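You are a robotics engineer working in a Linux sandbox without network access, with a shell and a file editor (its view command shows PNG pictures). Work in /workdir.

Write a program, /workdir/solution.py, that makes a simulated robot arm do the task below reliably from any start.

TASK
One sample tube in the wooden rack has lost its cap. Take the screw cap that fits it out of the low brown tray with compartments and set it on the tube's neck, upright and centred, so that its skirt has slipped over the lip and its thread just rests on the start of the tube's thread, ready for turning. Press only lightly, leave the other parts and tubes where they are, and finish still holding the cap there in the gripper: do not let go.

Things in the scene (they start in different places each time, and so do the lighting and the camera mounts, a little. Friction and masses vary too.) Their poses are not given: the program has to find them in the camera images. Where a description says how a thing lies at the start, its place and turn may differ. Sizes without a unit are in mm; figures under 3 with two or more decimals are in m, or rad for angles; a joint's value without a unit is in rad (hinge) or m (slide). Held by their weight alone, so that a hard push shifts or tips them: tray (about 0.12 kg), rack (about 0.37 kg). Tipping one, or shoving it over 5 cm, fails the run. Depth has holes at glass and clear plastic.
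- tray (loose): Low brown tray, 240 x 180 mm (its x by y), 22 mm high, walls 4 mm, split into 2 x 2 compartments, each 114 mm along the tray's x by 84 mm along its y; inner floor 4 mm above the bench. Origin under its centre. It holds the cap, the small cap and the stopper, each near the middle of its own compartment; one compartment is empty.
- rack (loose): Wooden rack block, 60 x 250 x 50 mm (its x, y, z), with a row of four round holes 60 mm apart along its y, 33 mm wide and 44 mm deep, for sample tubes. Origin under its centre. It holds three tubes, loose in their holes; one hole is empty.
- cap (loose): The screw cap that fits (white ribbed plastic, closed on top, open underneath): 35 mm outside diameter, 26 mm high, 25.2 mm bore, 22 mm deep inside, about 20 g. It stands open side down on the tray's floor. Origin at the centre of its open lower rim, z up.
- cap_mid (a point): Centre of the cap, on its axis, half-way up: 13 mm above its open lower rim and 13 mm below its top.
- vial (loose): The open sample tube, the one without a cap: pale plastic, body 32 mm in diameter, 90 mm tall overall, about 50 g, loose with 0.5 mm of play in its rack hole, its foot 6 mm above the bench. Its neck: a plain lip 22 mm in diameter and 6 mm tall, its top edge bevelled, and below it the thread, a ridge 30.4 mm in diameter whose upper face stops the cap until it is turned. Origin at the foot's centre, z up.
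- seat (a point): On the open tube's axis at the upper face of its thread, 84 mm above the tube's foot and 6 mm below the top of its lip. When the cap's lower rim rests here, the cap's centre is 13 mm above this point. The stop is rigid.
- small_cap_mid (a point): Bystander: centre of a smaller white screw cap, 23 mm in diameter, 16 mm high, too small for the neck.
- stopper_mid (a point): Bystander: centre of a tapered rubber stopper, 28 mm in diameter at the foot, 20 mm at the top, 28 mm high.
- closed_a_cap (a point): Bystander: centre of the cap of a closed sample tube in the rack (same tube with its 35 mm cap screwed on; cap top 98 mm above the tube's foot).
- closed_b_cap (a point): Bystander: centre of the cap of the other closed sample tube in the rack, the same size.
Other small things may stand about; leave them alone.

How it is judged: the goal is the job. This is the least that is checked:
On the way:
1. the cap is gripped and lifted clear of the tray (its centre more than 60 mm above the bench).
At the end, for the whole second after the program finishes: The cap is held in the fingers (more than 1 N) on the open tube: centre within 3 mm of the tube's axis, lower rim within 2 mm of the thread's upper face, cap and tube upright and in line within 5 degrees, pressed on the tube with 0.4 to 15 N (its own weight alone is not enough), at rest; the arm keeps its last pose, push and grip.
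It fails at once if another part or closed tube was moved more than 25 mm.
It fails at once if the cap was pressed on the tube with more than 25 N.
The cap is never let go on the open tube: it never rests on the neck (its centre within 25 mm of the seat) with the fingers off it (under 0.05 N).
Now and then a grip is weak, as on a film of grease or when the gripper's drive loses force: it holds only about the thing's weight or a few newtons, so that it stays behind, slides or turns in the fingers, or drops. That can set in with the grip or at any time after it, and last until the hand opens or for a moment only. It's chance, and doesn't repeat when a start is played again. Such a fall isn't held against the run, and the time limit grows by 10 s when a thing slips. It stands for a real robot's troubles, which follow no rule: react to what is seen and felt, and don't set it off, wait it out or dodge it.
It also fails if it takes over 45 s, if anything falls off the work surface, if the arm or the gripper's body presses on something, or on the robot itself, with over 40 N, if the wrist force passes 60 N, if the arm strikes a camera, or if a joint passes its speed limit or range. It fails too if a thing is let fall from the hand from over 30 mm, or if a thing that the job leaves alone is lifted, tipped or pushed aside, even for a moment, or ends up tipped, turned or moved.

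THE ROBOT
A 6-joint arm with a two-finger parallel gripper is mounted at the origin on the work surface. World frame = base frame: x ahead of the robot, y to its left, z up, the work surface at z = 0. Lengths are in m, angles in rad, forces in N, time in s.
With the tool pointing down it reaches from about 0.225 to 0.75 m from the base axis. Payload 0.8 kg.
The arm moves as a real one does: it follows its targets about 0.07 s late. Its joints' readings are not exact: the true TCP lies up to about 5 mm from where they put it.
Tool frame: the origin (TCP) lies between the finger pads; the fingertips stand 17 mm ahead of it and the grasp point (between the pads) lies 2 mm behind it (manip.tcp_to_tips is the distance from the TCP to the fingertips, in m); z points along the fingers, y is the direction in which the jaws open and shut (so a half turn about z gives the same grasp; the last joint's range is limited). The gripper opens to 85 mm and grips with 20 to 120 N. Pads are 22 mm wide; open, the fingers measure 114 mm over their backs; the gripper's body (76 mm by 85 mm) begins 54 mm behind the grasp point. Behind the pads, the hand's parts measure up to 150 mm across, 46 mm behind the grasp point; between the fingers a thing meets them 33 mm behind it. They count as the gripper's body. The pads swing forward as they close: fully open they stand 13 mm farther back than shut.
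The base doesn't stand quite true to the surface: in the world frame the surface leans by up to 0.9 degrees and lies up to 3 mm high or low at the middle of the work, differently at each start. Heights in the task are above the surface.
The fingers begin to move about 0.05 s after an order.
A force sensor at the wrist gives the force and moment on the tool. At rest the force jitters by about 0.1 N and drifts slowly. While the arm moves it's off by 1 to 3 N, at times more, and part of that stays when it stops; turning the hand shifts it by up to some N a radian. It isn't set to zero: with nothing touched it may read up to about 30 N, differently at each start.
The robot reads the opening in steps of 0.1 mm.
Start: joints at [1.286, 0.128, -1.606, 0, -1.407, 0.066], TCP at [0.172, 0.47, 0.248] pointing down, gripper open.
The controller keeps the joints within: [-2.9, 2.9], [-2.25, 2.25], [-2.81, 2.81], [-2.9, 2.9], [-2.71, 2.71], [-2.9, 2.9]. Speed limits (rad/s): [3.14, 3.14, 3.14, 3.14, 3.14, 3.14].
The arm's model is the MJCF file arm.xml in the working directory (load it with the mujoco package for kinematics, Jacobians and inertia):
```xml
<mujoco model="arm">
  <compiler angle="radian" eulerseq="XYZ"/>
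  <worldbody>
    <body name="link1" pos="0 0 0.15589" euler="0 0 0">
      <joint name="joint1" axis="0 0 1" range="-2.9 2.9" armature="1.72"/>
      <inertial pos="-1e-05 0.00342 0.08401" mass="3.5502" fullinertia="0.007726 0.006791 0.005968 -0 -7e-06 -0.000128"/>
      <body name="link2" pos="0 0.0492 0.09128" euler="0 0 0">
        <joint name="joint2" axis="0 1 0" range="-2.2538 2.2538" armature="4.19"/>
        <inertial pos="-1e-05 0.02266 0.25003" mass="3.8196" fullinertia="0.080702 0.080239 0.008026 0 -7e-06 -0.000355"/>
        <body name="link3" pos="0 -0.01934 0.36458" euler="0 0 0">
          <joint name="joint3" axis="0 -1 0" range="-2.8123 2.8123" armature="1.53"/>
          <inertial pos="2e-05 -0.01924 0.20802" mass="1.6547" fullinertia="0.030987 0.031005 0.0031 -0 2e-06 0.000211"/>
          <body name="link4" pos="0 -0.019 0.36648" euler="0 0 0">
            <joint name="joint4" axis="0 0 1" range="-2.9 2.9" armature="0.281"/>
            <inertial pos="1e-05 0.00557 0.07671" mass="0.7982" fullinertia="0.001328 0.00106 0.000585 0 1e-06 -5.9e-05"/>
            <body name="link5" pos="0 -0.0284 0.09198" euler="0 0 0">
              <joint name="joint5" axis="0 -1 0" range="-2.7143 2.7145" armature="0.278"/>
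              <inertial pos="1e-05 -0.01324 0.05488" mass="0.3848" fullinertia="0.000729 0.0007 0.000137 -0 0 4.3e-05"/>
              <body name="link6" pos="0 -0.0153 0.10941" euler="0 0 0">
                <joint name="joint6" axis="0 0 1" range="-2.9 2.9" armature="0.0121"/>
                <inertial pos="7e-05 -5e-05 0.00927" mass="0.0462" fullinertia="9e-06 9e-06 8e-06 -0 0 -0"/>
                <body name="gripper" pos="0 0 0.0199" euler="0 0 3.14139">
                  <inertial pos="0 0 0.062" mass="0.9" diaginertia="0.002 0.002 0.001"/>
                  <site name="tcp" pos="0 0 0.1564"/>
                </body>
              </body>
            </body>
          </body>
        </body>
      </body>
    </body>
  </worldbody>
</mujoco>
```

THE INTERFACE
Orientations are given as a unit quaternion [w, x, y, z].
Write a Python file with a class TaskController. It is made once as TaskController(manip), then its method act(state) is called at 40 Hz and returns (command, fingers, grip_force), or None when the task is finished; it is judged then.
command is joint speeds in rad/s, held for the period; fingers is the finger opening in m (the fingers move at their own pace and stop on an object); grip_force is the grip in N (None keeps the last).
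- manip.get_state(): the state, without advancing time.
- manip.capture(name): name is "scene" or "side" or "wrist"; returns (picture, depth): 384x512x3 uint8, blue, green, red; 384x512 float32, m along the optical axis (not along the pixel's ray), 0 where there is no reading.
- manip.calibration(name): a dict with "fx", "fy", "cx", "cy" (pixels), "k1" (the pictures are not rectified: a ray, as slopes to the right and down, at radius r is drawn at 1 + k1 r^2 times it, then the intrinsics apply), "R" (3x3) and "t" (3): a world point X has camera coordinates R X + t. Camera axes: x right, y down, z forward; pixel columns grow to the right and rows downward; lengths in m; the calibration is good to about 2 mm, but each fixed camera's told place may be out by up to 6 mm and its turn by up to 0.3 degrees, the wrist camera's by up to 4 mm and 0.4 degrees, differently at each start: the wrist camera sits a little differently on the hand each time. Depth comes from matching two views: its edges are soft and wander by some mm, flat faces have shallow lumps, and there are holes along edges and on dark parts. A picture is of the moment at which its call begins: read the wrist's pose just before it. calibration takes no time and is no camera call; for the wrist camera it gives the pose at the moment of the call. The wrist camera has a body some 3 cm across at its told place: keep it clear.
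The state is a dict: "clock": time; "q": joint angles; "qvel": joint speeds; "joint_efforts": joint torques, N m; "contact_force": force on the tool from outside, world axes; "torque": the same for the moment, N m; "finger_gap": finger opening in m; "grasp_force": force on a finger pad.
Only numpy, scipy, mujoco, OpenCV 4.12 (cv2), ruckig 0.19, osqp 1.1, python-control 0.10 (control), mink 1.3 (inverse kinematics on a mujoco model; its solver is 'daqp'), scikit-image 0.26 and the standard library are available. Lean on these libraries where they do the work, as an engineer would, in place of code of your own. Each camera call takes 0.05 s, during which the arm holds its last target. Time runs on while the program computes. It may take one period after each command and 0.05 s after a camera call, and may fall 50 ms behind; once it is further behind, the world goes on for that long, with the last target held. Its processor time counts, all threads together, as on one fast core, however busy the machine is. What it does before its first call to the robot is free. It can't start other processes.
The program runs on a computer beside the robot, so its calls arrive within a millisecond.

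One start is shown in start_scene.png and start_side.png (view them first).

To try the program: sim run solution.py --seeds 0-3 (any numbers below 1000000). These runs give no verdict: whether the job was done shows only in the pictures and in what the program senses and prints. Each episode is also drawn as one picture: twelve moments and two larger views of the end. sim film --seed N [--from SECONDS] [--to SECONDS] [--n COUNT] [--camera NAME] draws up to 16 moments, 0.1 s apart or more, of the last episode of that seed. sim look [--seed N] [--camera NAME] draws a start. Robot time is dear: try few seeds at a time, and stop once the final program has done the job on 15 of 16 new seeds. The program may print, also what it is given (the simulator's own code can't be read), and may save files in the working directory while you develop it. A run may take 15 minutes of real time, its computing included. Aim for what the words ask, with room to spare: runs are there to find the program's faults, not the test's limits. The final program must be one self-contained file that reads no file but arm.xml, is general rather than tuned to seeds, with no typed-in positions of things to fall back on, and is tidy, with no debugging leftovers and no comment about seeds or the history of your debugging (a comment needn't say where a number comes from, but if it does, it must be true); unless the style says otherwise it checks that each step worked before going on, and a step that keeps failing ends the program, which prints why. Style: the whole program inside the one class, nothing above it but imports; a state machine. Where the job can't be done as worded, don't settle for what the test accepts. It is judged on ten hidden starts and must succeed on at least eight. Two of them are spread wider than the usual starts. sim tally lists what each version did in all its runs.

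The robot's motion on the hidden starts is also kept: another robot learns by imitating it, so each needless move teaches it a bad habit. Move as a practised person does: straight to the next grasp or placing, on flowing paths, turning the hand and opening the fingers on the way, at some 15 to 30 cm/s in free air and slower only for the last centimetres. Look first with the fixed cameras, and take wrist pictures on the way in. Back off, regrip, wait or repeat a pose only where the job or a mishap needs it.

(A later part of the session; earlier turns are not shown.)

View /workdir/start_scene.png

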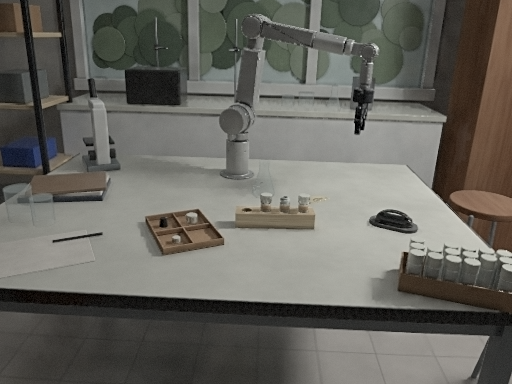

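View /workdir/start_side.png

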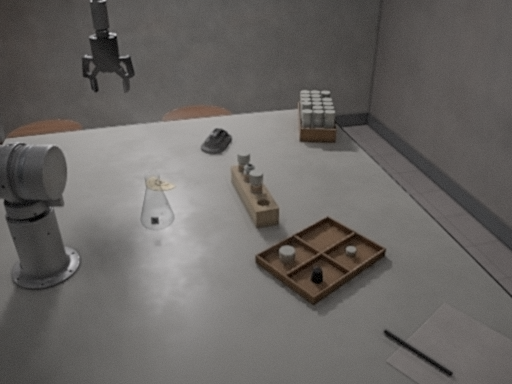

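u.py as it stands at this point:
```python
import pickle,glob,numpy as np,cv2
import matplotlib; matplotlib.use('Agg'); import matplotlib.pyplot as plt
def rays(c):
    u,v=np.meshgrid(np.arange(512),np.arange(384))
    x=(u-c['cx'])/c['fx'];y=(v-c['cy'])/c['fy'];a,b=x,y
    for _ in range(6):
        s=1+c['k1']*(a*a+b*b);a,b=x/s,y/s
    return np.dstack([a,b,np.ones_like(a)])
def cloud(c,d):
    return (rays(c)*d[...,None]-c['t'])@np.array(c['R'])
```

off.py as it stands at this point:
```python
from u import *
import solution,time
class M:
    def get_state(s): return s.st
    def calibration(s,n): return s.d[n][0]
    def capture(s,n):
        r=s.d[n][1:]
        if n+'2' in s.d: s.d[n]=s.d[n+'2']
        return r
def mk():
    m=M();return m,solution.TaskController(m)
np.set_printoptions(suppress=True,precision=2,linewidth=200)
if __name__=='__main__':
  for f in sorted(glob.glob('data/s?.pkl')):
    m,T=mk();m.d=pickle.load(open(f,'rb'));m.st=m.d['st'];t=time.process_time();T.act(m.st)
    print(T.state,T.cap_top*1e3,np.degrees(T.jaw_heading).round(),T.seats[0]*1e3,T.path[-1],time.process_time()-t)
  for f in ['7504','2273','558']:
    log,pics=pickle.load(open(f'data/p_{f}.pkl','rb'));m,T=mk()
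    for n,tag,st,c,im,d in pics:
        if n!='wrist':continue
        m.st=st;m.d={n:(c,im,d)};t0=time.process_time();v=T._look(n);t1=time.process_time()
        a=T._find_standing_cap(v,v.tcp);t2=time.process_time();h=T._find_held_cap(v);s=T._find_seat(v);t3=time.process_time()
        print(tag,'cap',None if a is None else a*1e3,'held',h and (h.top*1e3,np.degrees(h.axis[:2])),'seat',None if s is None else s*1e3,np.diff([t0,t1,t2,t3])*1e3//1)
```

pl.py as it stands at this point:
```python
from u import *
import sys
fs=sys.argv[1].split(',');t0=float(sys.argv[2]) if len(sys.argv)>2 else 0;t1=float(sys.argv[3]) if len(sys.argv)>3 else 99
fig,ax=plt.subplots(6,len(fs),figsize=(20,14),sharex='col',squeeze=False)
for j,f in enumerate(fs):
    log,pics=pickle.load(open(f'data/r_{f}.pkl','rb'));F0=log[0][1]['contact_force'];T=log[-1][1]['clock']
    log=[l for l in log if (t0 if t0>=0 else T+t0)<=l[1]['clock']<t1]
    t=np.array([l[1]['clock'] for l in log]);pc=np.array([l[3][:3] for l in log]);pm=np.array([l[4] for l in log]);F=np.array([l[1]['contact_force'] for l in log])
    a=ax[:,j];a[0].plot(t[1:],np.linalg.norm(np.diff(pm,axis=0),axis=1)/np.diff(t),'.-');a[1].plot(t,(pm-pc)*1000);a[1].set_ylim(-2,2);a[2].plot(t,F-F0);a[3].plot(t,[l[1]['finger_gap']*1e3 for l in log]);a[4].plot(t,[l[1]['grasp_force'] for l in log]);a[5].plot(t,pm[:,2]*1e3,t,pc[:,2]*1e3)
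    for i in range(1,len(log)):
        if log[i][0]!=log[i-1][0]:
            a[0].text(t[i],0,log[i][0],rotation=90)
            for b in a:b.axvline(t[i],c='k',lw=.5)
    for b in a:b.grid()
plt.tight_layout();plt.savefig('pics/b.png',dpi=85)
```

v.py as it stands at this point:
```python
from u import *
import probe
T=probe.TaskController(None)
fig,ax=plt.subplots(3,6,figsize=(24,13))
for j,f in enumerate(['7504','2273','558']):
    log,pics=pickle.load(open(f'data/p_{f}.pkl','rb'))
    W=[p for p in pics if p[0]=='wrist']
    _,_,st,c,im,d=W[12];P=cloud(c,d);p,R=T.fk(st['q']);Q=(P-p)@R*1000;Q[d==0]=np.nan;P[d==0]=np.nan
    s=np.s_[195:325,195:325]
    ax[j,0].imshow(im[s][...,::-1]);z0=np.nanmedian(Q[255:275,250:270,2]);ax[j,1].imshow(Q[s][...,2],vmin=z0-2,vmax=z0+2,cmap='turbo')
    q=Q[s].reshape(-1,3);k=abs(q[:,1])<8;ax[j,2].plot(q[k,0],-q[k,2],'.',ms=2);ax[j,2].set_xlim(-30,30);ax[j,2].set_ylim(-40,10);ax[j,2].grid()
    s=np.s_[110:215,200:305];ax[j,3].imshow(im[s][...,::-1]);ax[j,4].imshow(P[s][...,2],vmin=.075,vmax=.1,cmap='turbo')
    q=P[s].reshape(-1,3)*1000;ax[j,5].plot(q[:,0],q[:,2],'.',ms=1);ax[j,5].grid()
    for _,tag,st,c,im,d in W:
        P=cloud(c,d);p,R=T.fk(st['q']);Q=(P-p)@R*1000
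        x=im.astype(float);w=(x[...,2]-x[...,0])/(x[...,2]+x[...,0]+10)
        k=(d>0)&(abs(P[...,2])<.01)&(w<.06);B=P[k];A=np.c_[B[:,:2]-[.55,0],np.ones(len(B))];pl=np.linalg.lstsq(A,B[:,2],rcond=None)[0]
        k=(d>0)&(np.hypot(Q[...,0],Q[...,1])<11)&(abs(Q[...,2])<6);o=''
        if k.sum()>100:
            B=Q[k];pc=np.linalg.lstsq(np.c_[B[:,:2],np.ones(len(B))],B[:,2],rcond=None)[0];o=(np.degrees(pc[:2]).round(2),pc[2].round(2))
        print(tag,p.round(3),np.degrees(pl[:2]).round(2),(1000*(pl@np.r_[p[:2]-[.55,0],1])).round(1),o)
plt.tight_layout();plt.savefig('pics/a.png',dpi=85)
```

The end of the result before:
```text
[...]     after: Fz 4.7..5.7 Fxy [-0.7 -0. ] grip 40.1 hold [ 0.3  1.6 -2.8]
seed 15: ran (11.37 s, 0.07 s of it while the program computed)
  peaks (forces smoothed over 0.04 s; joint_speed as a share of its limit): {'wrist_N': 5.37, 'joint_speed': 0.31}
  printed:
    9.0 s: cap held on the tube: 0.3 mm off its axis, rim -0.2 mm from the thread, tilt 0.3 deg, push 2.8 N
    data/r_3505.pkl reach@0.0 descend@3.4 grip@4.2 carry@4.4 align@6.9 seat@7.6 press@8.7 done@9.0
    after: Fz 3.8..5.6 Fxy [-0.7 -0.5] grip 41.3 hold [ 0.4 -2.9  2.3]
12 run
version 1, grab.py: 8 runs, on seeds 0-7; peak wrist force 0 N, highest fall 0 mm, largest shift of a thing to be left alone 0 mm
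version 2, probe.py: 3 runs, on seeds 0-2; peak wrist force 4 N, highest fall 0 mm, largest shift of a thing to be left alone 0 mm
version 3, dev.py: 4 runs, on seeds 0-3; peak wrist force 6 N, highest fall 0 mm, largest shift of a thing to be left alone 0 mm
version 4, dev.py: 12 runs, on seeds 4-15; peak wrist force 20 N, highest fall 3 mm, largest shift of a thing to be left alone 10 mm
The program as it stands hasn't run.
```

```bash
cd /workdir; python3 pl.py 7804,9429,3505 3.2 7.5; ls pics | tail -20; cat > w.py <<'E'
from u import *
import sys
ims=[]
for f in sys.argv[1].split(','):
    log,pics=pickle.load(open(f'data/r_{f}.pkl','rb'))
    for p in pics[1:2]+pics[3:]:
        im=p[4].copy();cv2.putText(im,f'{f} {p[1]} {p[2]["clock"]:.1f}',(5,20),0,.6,(0,255,255),2);ims.append(im)
ims+=[ims[0]*0]*(-len(ims)%4)
cv2.imwrite('pics/a.png',np.vstack([np.hstack(ims[i:i+4]) for i in range(0,len(ims),4)]))
E
python3 w.py 7804,3505,9429
```

View /workdir/pics/b.png

View /workdir/pics/a.png

```text
film_11_0.png
film_11_1.png
film_11_2.png
film_15_0.png
film_15_1.png
film_15_2.png
film_15_3.png
film_27_10.png
film_27_11.png
film_27_12.png
film_27_13.png
film_27_14.png
film_27_15.png
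film_27_4.png
film_27_5.png
film_27_6.png
film_27_7.png
film_27_8.png
film_27_9.png
look_1.png
```

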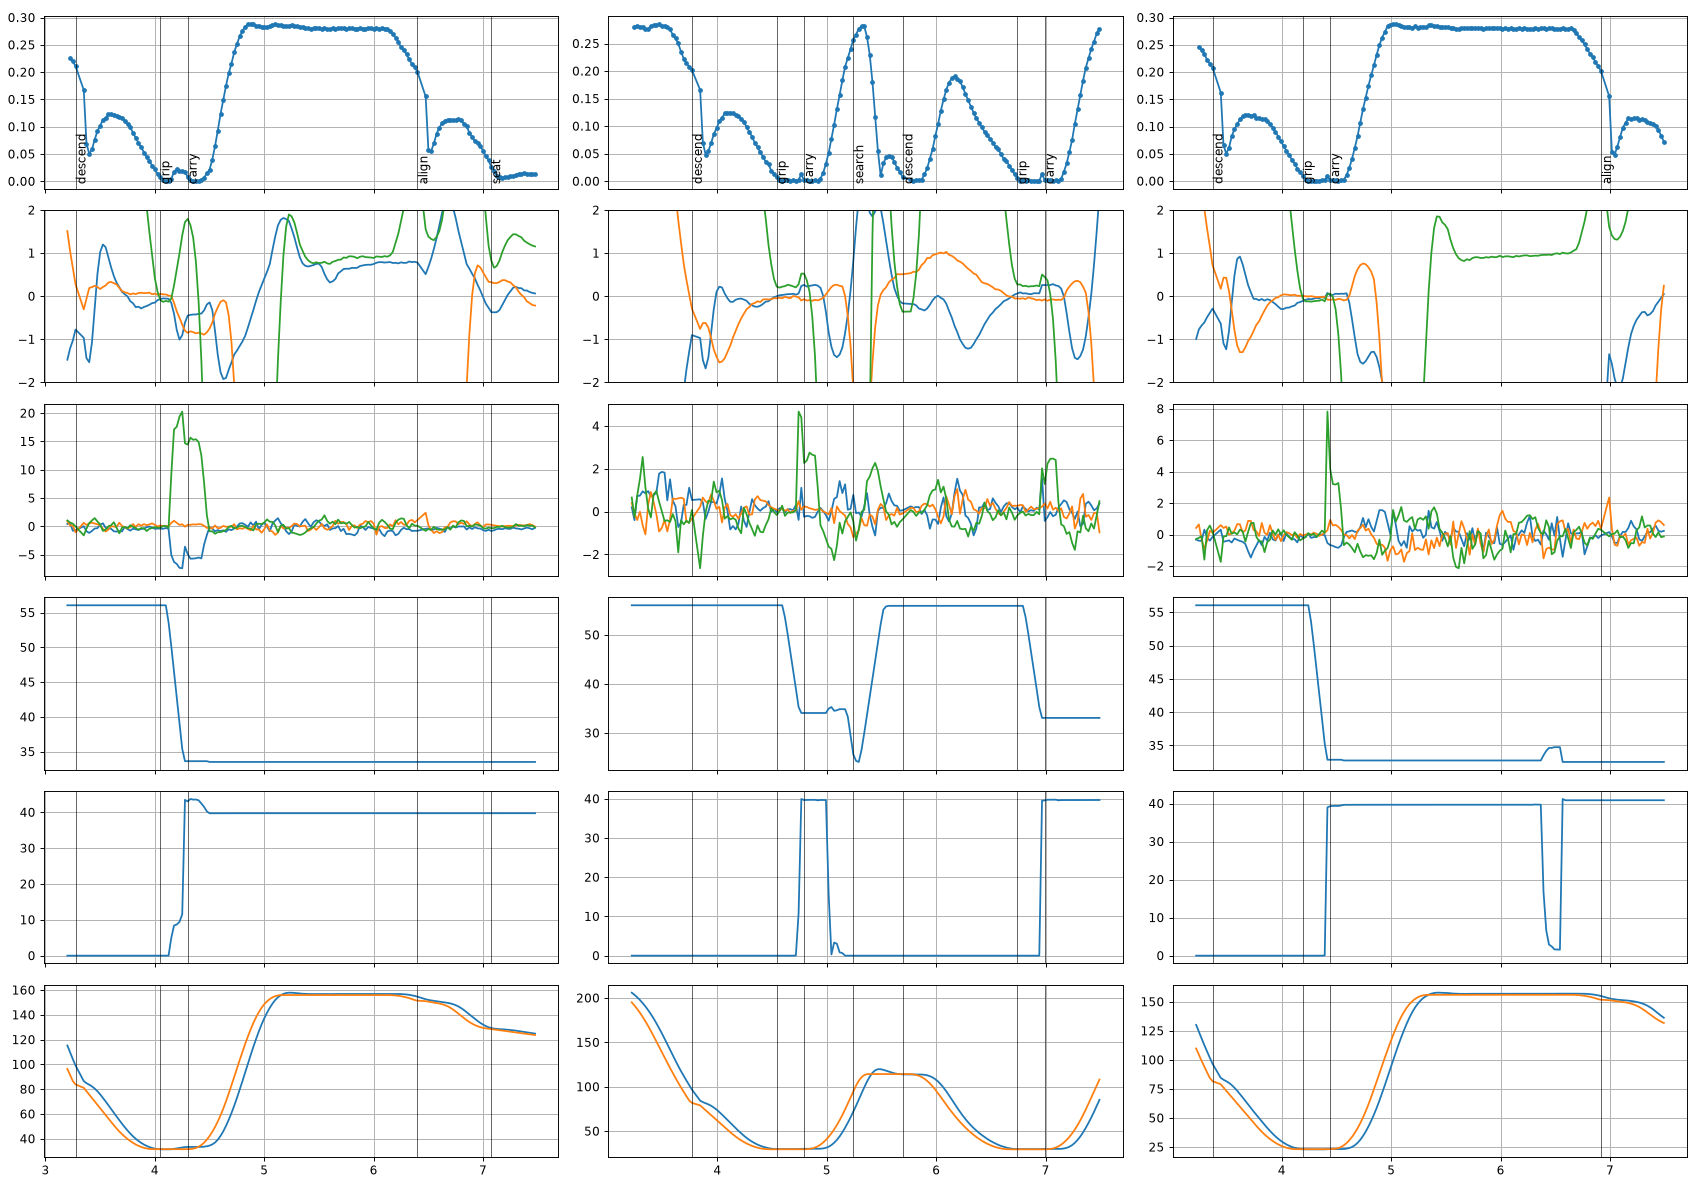

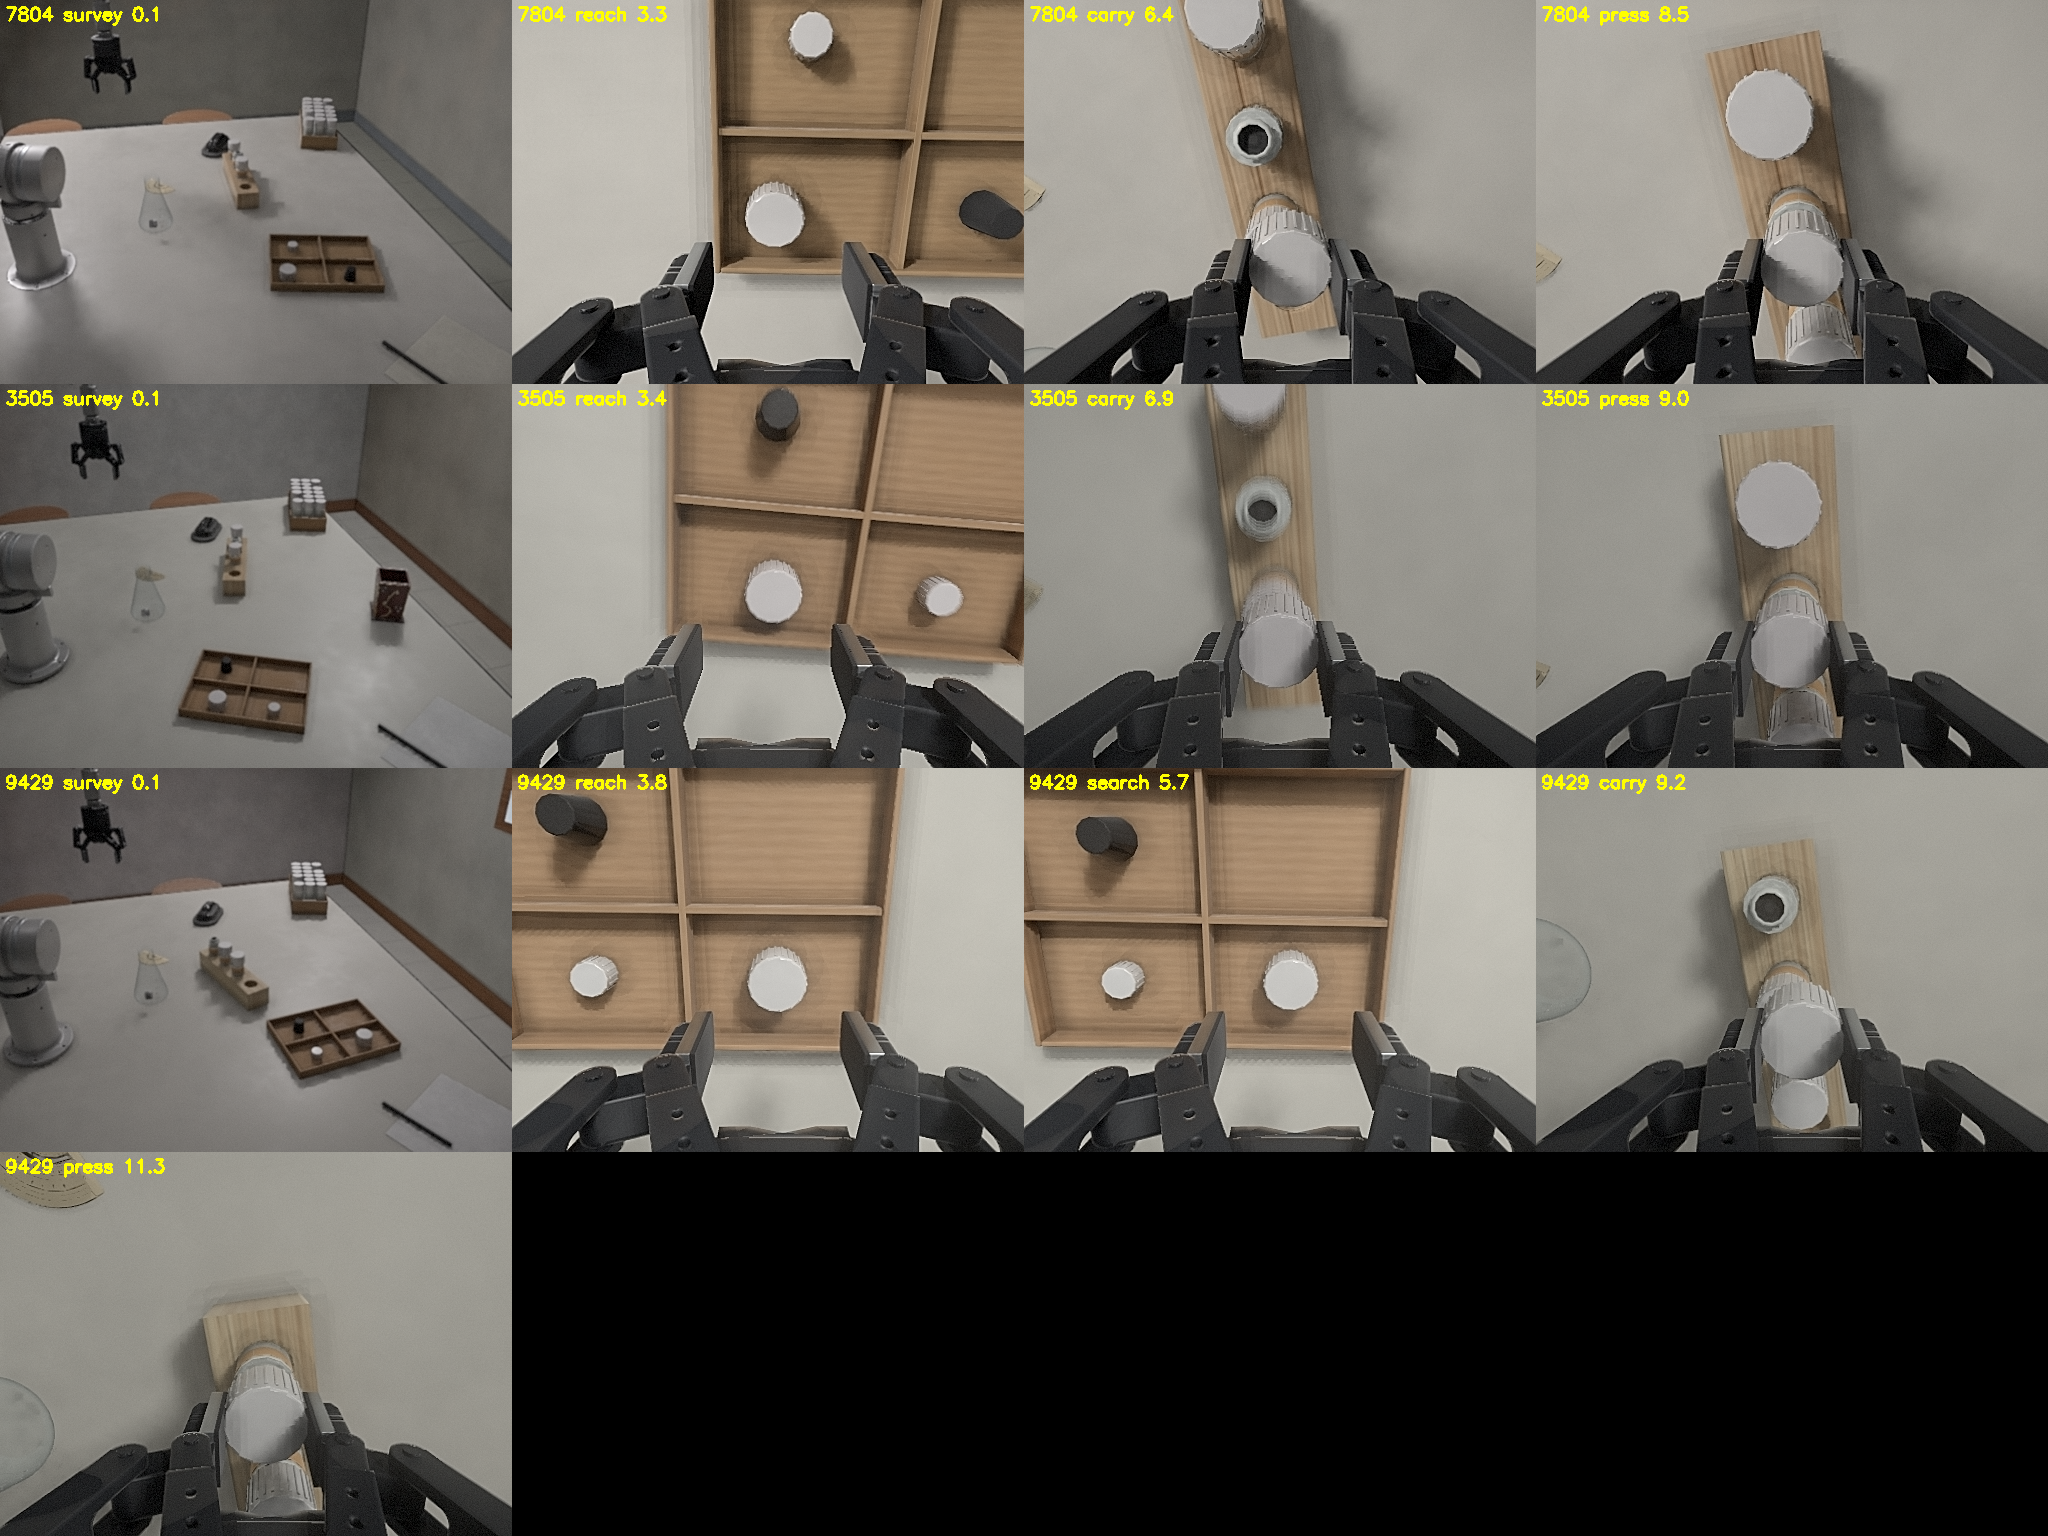

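```bash
cd /workdir; sim film --seed 6 --from 3.7 --to 4.8 --n 12 --camera wrist | tee /tmp/o; cp $(grep -o '/workdir/pics/.*png' /tmp/o) pics/f.png; cat > v.py <<'E'
from off import *
fig,ax=plt.subplots(2,3,figsize=(21,13))
for f in sorted(glob.glob('data/r_*.pkl')):
    log,pics=pickle.load(open(f,'rb'));m,T=mk()
    n,tag,st,c,im,d=pics[3];m.st=st;m.d={n:(c,im,d)};v=T._look(n);top=T._find_standing_cap(v,v.tcp)
    W=v.points[v.valid&(v.warmth>.07)&(v.height>.016)&(v.height<.026)][:,:2]-top[:2]
    Q=(v.points-v.tcp)@v.axes*1e3
    k=v.valid&(abs(Q[...,0])<14)&(Q[...,2]>-15)&(Q[...,2]<8)&(abs(Q[...,1])<45)
    k2=k&(abs(Q[...,0])<7)
    L=np.median(Q[k2&(Q[...,1]<0)][:,1]);R=np.median(Q[k2&(Q[...,1]>0)][:,1])
    n,tag,st,c,im,d=pics[-1];m.st=st;m.d={n:(c,im,d)};v2=T._look(n);h=T._find_held_cap(v2)
    print(f,'nearest wall %.1f'%(1e3*np.sort(np.hypot(*W.T))[5]),'pads',round(L,1),round(R,1),'mid %.2f'%((L+R)/2),'held y %.2f'%(h.top[1]*1e3),'front x %.1f'%np.percentile(Q[k][:,0],85), 'tcp-top at grip %.1f'%(1e3*([l[4][2] for l in log if l[0]=='grip'][2]-top[2])),'top h %.1f'%(1e3*np.median(v.height[np.linalg.norm(v.points-top,axis=2)<.01])))
    if '7804' in f or '7504' in f:
        j=int('7504' in f);q=Q[v.valid&(Q[...,2]<30)&(Q[...,2]>-40)]
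        ax[j,0].scatter(q[:,1],-q[:,2],c=q[:,0],s=2,vmin=-15,vmax=15,cmap='turbo');ax[j,0].set_xlim(-55,55);ax[j,1].plot(q[:,0],-q[:,2],',')
        w=W@v.axes[:2,:2]*1e3;ax[j,2].plot(w[:,1],w[:,0],',');ax[j,2].set_xlim(-90,90);ax[j,2].set_ylim(-70,70)
for a in ax.flat:a.set_aspect(1);a.grid()
plt.tight_layout();plt.savefig('pics/a.png',dpi=85)
E
python3 v.py
```

View /workdir/pics/f.png

View /workdir/pics/a.png

```text
picture: /workdir/pics/part_0_6.png
data/r_11433.pkl nearest wall 18.1 pads -29.5 31.3 mid 0.89 held y 1.54 front x 6.8 tcp-top at grip -2.7 top h 29.8
data/r_16988.pkl nearest wall 22.4 pads -27.0 28.2 mid 0.61 held y 0.63 front x 11.3 tcp-top at grip -3.1 top h 29.6
data/r_2273.pkl nearest wall 17.1 pads -30.4 26.2 mid -2.14 held y -1.87 front x 8.6 tcp-top at grip -2.9 top h 30.2
data/r_232.pkl nearest wall 17.9 pads -29.0 27.3 mid -0.84 held y -0.86 front x 9.2 tcp-top at grip -2.6 top h 30.1
data/r_3452.pkl nearest wall 17.7 pads -25.9 30.9 mid 2.50 held y 2.70 front x 10.2 tcp-top at grip -2.8 top h 30.1
data/r_3490.pkl nearest wall 16.7 pads -26.5 29.4 mid 1.41 held y 1.62 front x 13.1 tcp-top at grip -2.8 top h 29.9
data/r_3505.pkl nearest wall 17.7 pads -30.9 25.0 mid -2.93 held y -2.88 front x 10.7 tcp-top at grip -3.1 top h 30.0
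data/r_4078.pkl nearest wall 19.0 pads -28.9 27.6 mid -0.67 held y -0.75 front x 10.2 tcp-top at grip -2.6 top h 29.8
data/r_4801.pkl nearest wall 18.2 pads -29.9 26.2 mid -1.85 held y -1.96 front x 8.1 tcp-top at grip -2.9 top h 29.9
data/r_558.pkl nearest wall 17.9 pads -31.2 29.6 mid -0.79 held y 1.14 front x 7.3 tcp-top at grip -2.9 top h 30.1
data/r_5707.pkl nearest wall 18.1 pads -27.3 28.2 mid 0.42 held y 0.47 front x 11.8 tcp-top at grip -2.9 top h 29.8
data/r_6883.pkl nearest wall 19.8 pads -27.5 29.0 mid 0.71 held y 0.60 front x 10.3 tcp-top at grip -2.9 top h 29.8
data/r_7504.pkl nearest wall 20.3 pads -26.9 30.1 mid 1.62 held y 1.54 front x 7.9 tcp-top at grip -3.1 top h 30.0
data/r_7678.pkl nearest wall 18.7 pads -26.2 30.4 mid 2.10 held y 2.57 front x 10.1 tcp-top at grip -2.9 top h 30.1
data/r_7804.pkl nearest wall 20.1 pads -27.0 29.9 mid 1.46 held y 1.51 front x 10.1 tcp-top at grip -3.1 top h 30.0
data/r_9429.pkl nearest wall 18.6 pads -27.0 29.7 mid 1.39 held y 1.63 front x 8.3 tcp-top at grip -2.8 top h 30.1
```

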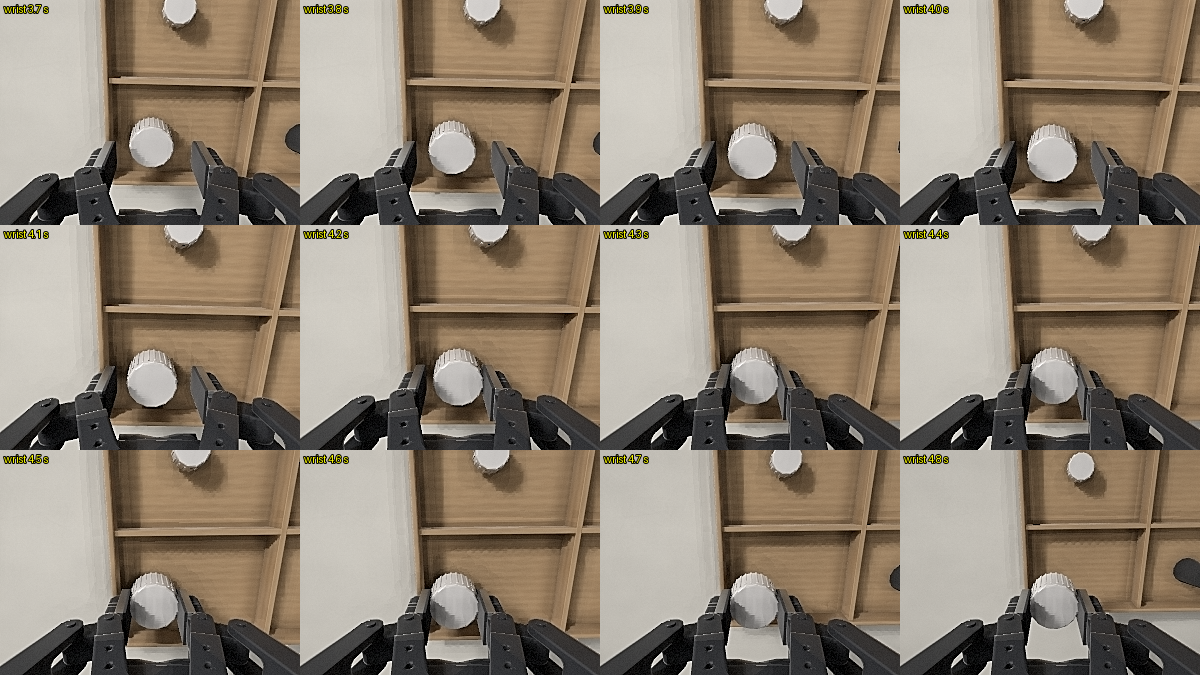

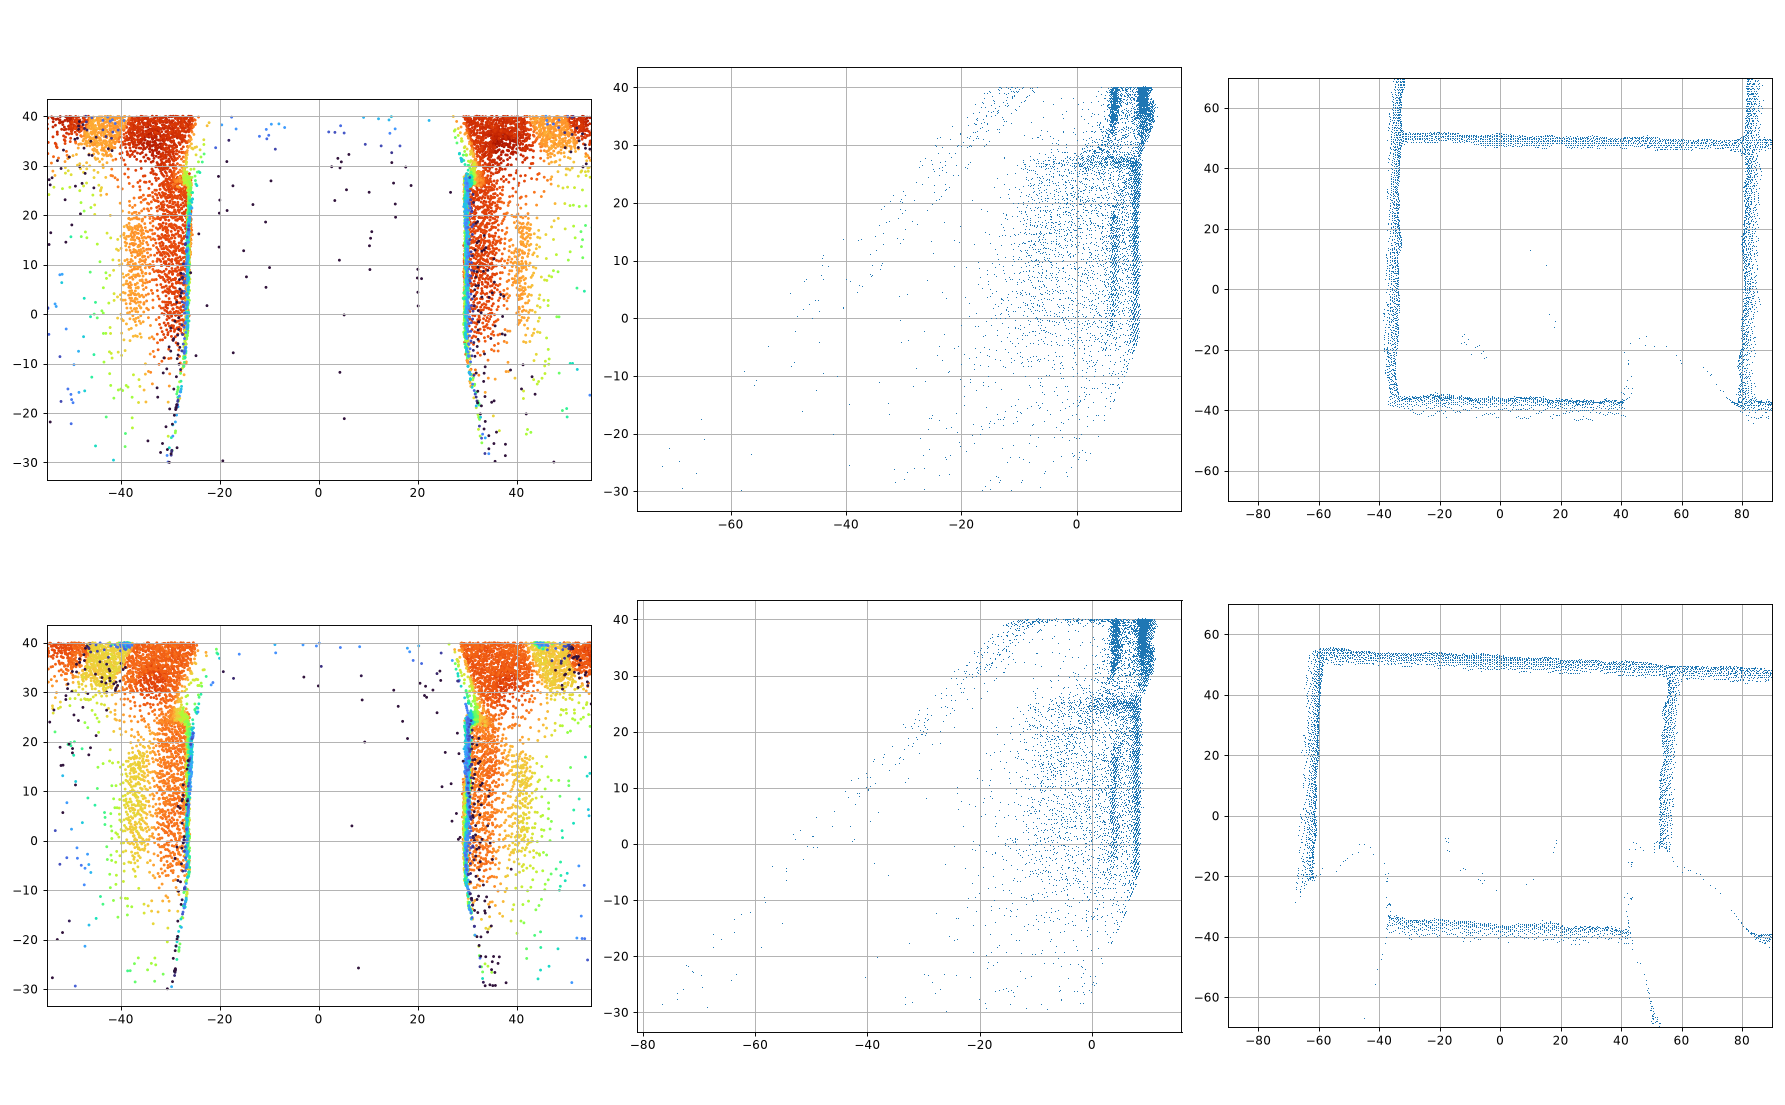

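```bash
cd /workdir; cat > v.py <<'E'
from off import *
from scipy.optimize import least_squares
def pads(v,gap):
    Q=((v.points[200:]-v.tcp)@v.axes)[v.valid[200:]]*1e3;g=gap*500
    Q=Q[(abs(Q[:,0])<16)&(abs(abs(Q[:,1])-g)<10)&(Q[:,2]>-32)&(Q[:,2]<4)]
    x,y,z=Q.T;low=(z>-16)&(z<-6 if gap<.04 else True);face=low&(x>-7)&(x<1)
    y0=(np.median(y[face&(y<0)])+np.median(y[face&(y>0)]))/2;b=abs(y-y0)-g
    x0=np.median(x[low&(b>1.5)&(b<4.5)])
    k=(z<-16)&(abs(x-x0+10)<5)&(b>1)&(b<4)
    return np.array([x0,y0,np.median(z[k]),k.sum(),z[k].std()])
A=[]
for f in sorted(glob.glob('data/r_*.pkl')):
    log,pics=pickle.load(open(f,'rb'));m,T=mk()
    def look(i):
        n,tag,st,c,im,d=pics[i];m.st=st;m.d={n:(c,im,d)};return T._look(n),st['finger_gap']
    v,g=look(3);top=T._find_standing_cap(v,v.tcp);a=pads(v,g)
    W=(v.points[v.valid&(v.warmth>.07)&(v.height>.014)&(v.height<.026)]-top)@v.axes*1e3
    wy=W[(abs(W[:,0]-3)<3)&(abs(W[:,1])>25)&(abs(W[:,1])<90),1];wx=W[(abs(W[:,1])<3)&(abs(W[:,0])>25)&(abs(W[:,0])<60),0]
    v1,_=look(-2);seat=T._find_seat(v1)
    v2,g=look(-1);b=pads(v2,.035);h=T._find_held_cap(v2);A.append(np.r_[a,b])
    B=(v2.points[v2.valid&(v2.height>.058)&(v2.height<.075)]-seat)@v2.axes*1e3;B=B[(abs(np.hypot(B[:,0],B[:,1])-16)<3)&(abs(B[:,1])<11)&(B[:,0]>0)]
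    c=least_squares(lambda c:np.hypot(*(B[:,:2]-c).T)-16,[0,0],loss='cauchy',f_scale=.4).x
    C=((v2.points[v2.valid]-v2.tcp)@v2.axes-h.top)*1e3;C=C[(abs(np.hypot(C[:,0],C[:,1])-17.3)<3)&(abs(C[:,1])<11)&(C[:,0]>0)&(abs(C[:,2]-13)<8)]
    e=least_squares(lambda c:np.hypot(*(C[:,:2]-c).T)-17.3,[0,0],loss='cauchy',f_scale=.4).x
    print(f[7:12],a,b,'walls',np.array([np.median(w[w*s>0]) for w in(wy,wx) for s in(-1,1)]).round(),'body',c,'capside',e)
print(np.mean(A,0),np.std(np.array(A)[:,:3]-np.array(A)[:,5:8],0))
E
python3 v.py
```

```text
11433 [  6.76   1.56 -22.98 102.     1.13] [  6.89   1.57 -21.73  56.     1.83] walls [-64.  63. -47.  47.] body [-1.93 -0.22] capside [-0.82  0.42]
16988 [ 11.24   0.59 -22.1   22.     1.09] [ 11.2    0.71 -19.2    3.     1.21] walls [-59.  56. -43.  44.] body [-0.62 -0.21] capside [-0.92  0.01]
2273. [  8.63  -2.2  -24.87 103.     1.51] [  8.51  -2.23 -22.38   4.     0.98] walls [-72.  47. -48.  42.] body [-0.33  0.13] capside [-0.47 -0.66]
232.p [  9.22  -0.79 -25.45  50.     0.91] [  9.27  -0.91 -23.02  15.     1.34] walls [-53.  63. -43.  44.] body [-1.   -0.41] capside [-0.83  0.13]
3452. [ 10.21   2.53 -26.63 109.     1.5 ] [  9.87   2.61 -27.05  57.     2.35] walls [-53.  64. -43.  45.] body [-0.28 -0.11] capside [-0.86 -0.65]
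3490. [ 13.05   1.48 -22.95  49.     1.22] [ 12.78   1.52 -20.67  15.     3.11] walls [-44.  44. -58.  59.] body [-0.23 -1.03] capside [-1.14  0.18]
3505. [ 10.66  -2.88 -27.19  95.     1.13] [10.91 -2.83   nan  0.     nan] walls [-64.  51. -35.  52.] body [-2.02 -0.07] capside [-0.53 -0.76]
4078. [ 10.23  -0.57 -25.41  93.     1.14] [  9.85  -0.67 -23.42  26.     0.87] walls [-71.  44. -43.  44.] body [-0.29  0.02] capside [-0.93  0.23]
4801. [  8.08  -1.76 -23.17  66.     1.07] [  8.24  -2.09 -21.05  28.     1.32] walls [-48.  73. -38.  53.] body [-0.43 -0.87] capside [-0.79 -0.41]
558.p [  7.22   1.24 -24.33  87.     1.09] [  7.44   1.02 -23.2   45.     1.88] walls [-59.  59. -48.  41.] body [-0.6  -0.86] capside [-0.94 -0.07]
5707. [ 11.82   0.44 -27.86  42.     1.17] [ 11.77   0.39 -27.48  19.     1.85] walls [-70.  49. -43.  46.] body [-0.55 -0.28] capside [-0.96  0.12]
6883. [ 10.3    0.71 -26.29  66.     1.23] [ 10.51   0.77 -26.23  56.     2.  ] walls [-74.  50. -51.  42.] body [-0.38  0.21] capside [-0.74  0.14]
7504. [  7.94   1.83 -25.21 131.     1.52] [  8.     1.72 -25.91  86.     2.53] walls [-62.  54. -37.  51.] body [-0.07 -0.17] capside [-0.78  0.27]
7678. [ 10.05   2.25 -25.85  89.     1.43] [ 10.06   2.16 -24.87  87.     2.29] walls [-56.  60. -46.  41.] body [-1.32 -0.07] capside [-0.96 -0.55]
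7804. [ 10.19   1.69 -28.04  99.     1.24] [ 10.13   1.76 -25.99  80.     2.23] walls [-35.  82. -37.  49.] body [-0.48  0.04] capside [-0.73  0.03]
9429. [  8.34   1.58 -24.96 118.     1.29] [  8.31   1.55 -23.83   5.     1.28] walls [-56.  61. -45.  42.] body [-0.32 -0.19] capside [-0.72 -0.11]
[  9.62   0.48 -25.21  82.56   1.23   9.61   0.44    nan  36.38    nan] [0.19 0.12  nan]
numpy/_core/fromnumeric.py:3860: RuntimeWarning: Mean of empty slice.
  return _methods._mean(a, axis=axis, dtype=dtype,
numpy/_core/_methods.py:144: RuntimeWarning: invalid value encountered in scalar divide
  ret = ret.dtype.type(ret / rcount)
numpy/_core/_methods.py:222: RuntimeWarning: Degrees of freedom <= 0 for slice
  ret = _var(a, axis=axis, dtype=dtype, out=out, ddof=ddof,
numpy/_core/_methods.py:180: RuntimeWarning: invalid value encountered in divide
  arrmean = um.true_divide(arrmean, div, out=arrmean,
numpy/_core/_methods.py:214: RuntimeWarning: invalid value encountered in scalar divide
  ret = ret.dtype.type(ret / rcount)
```

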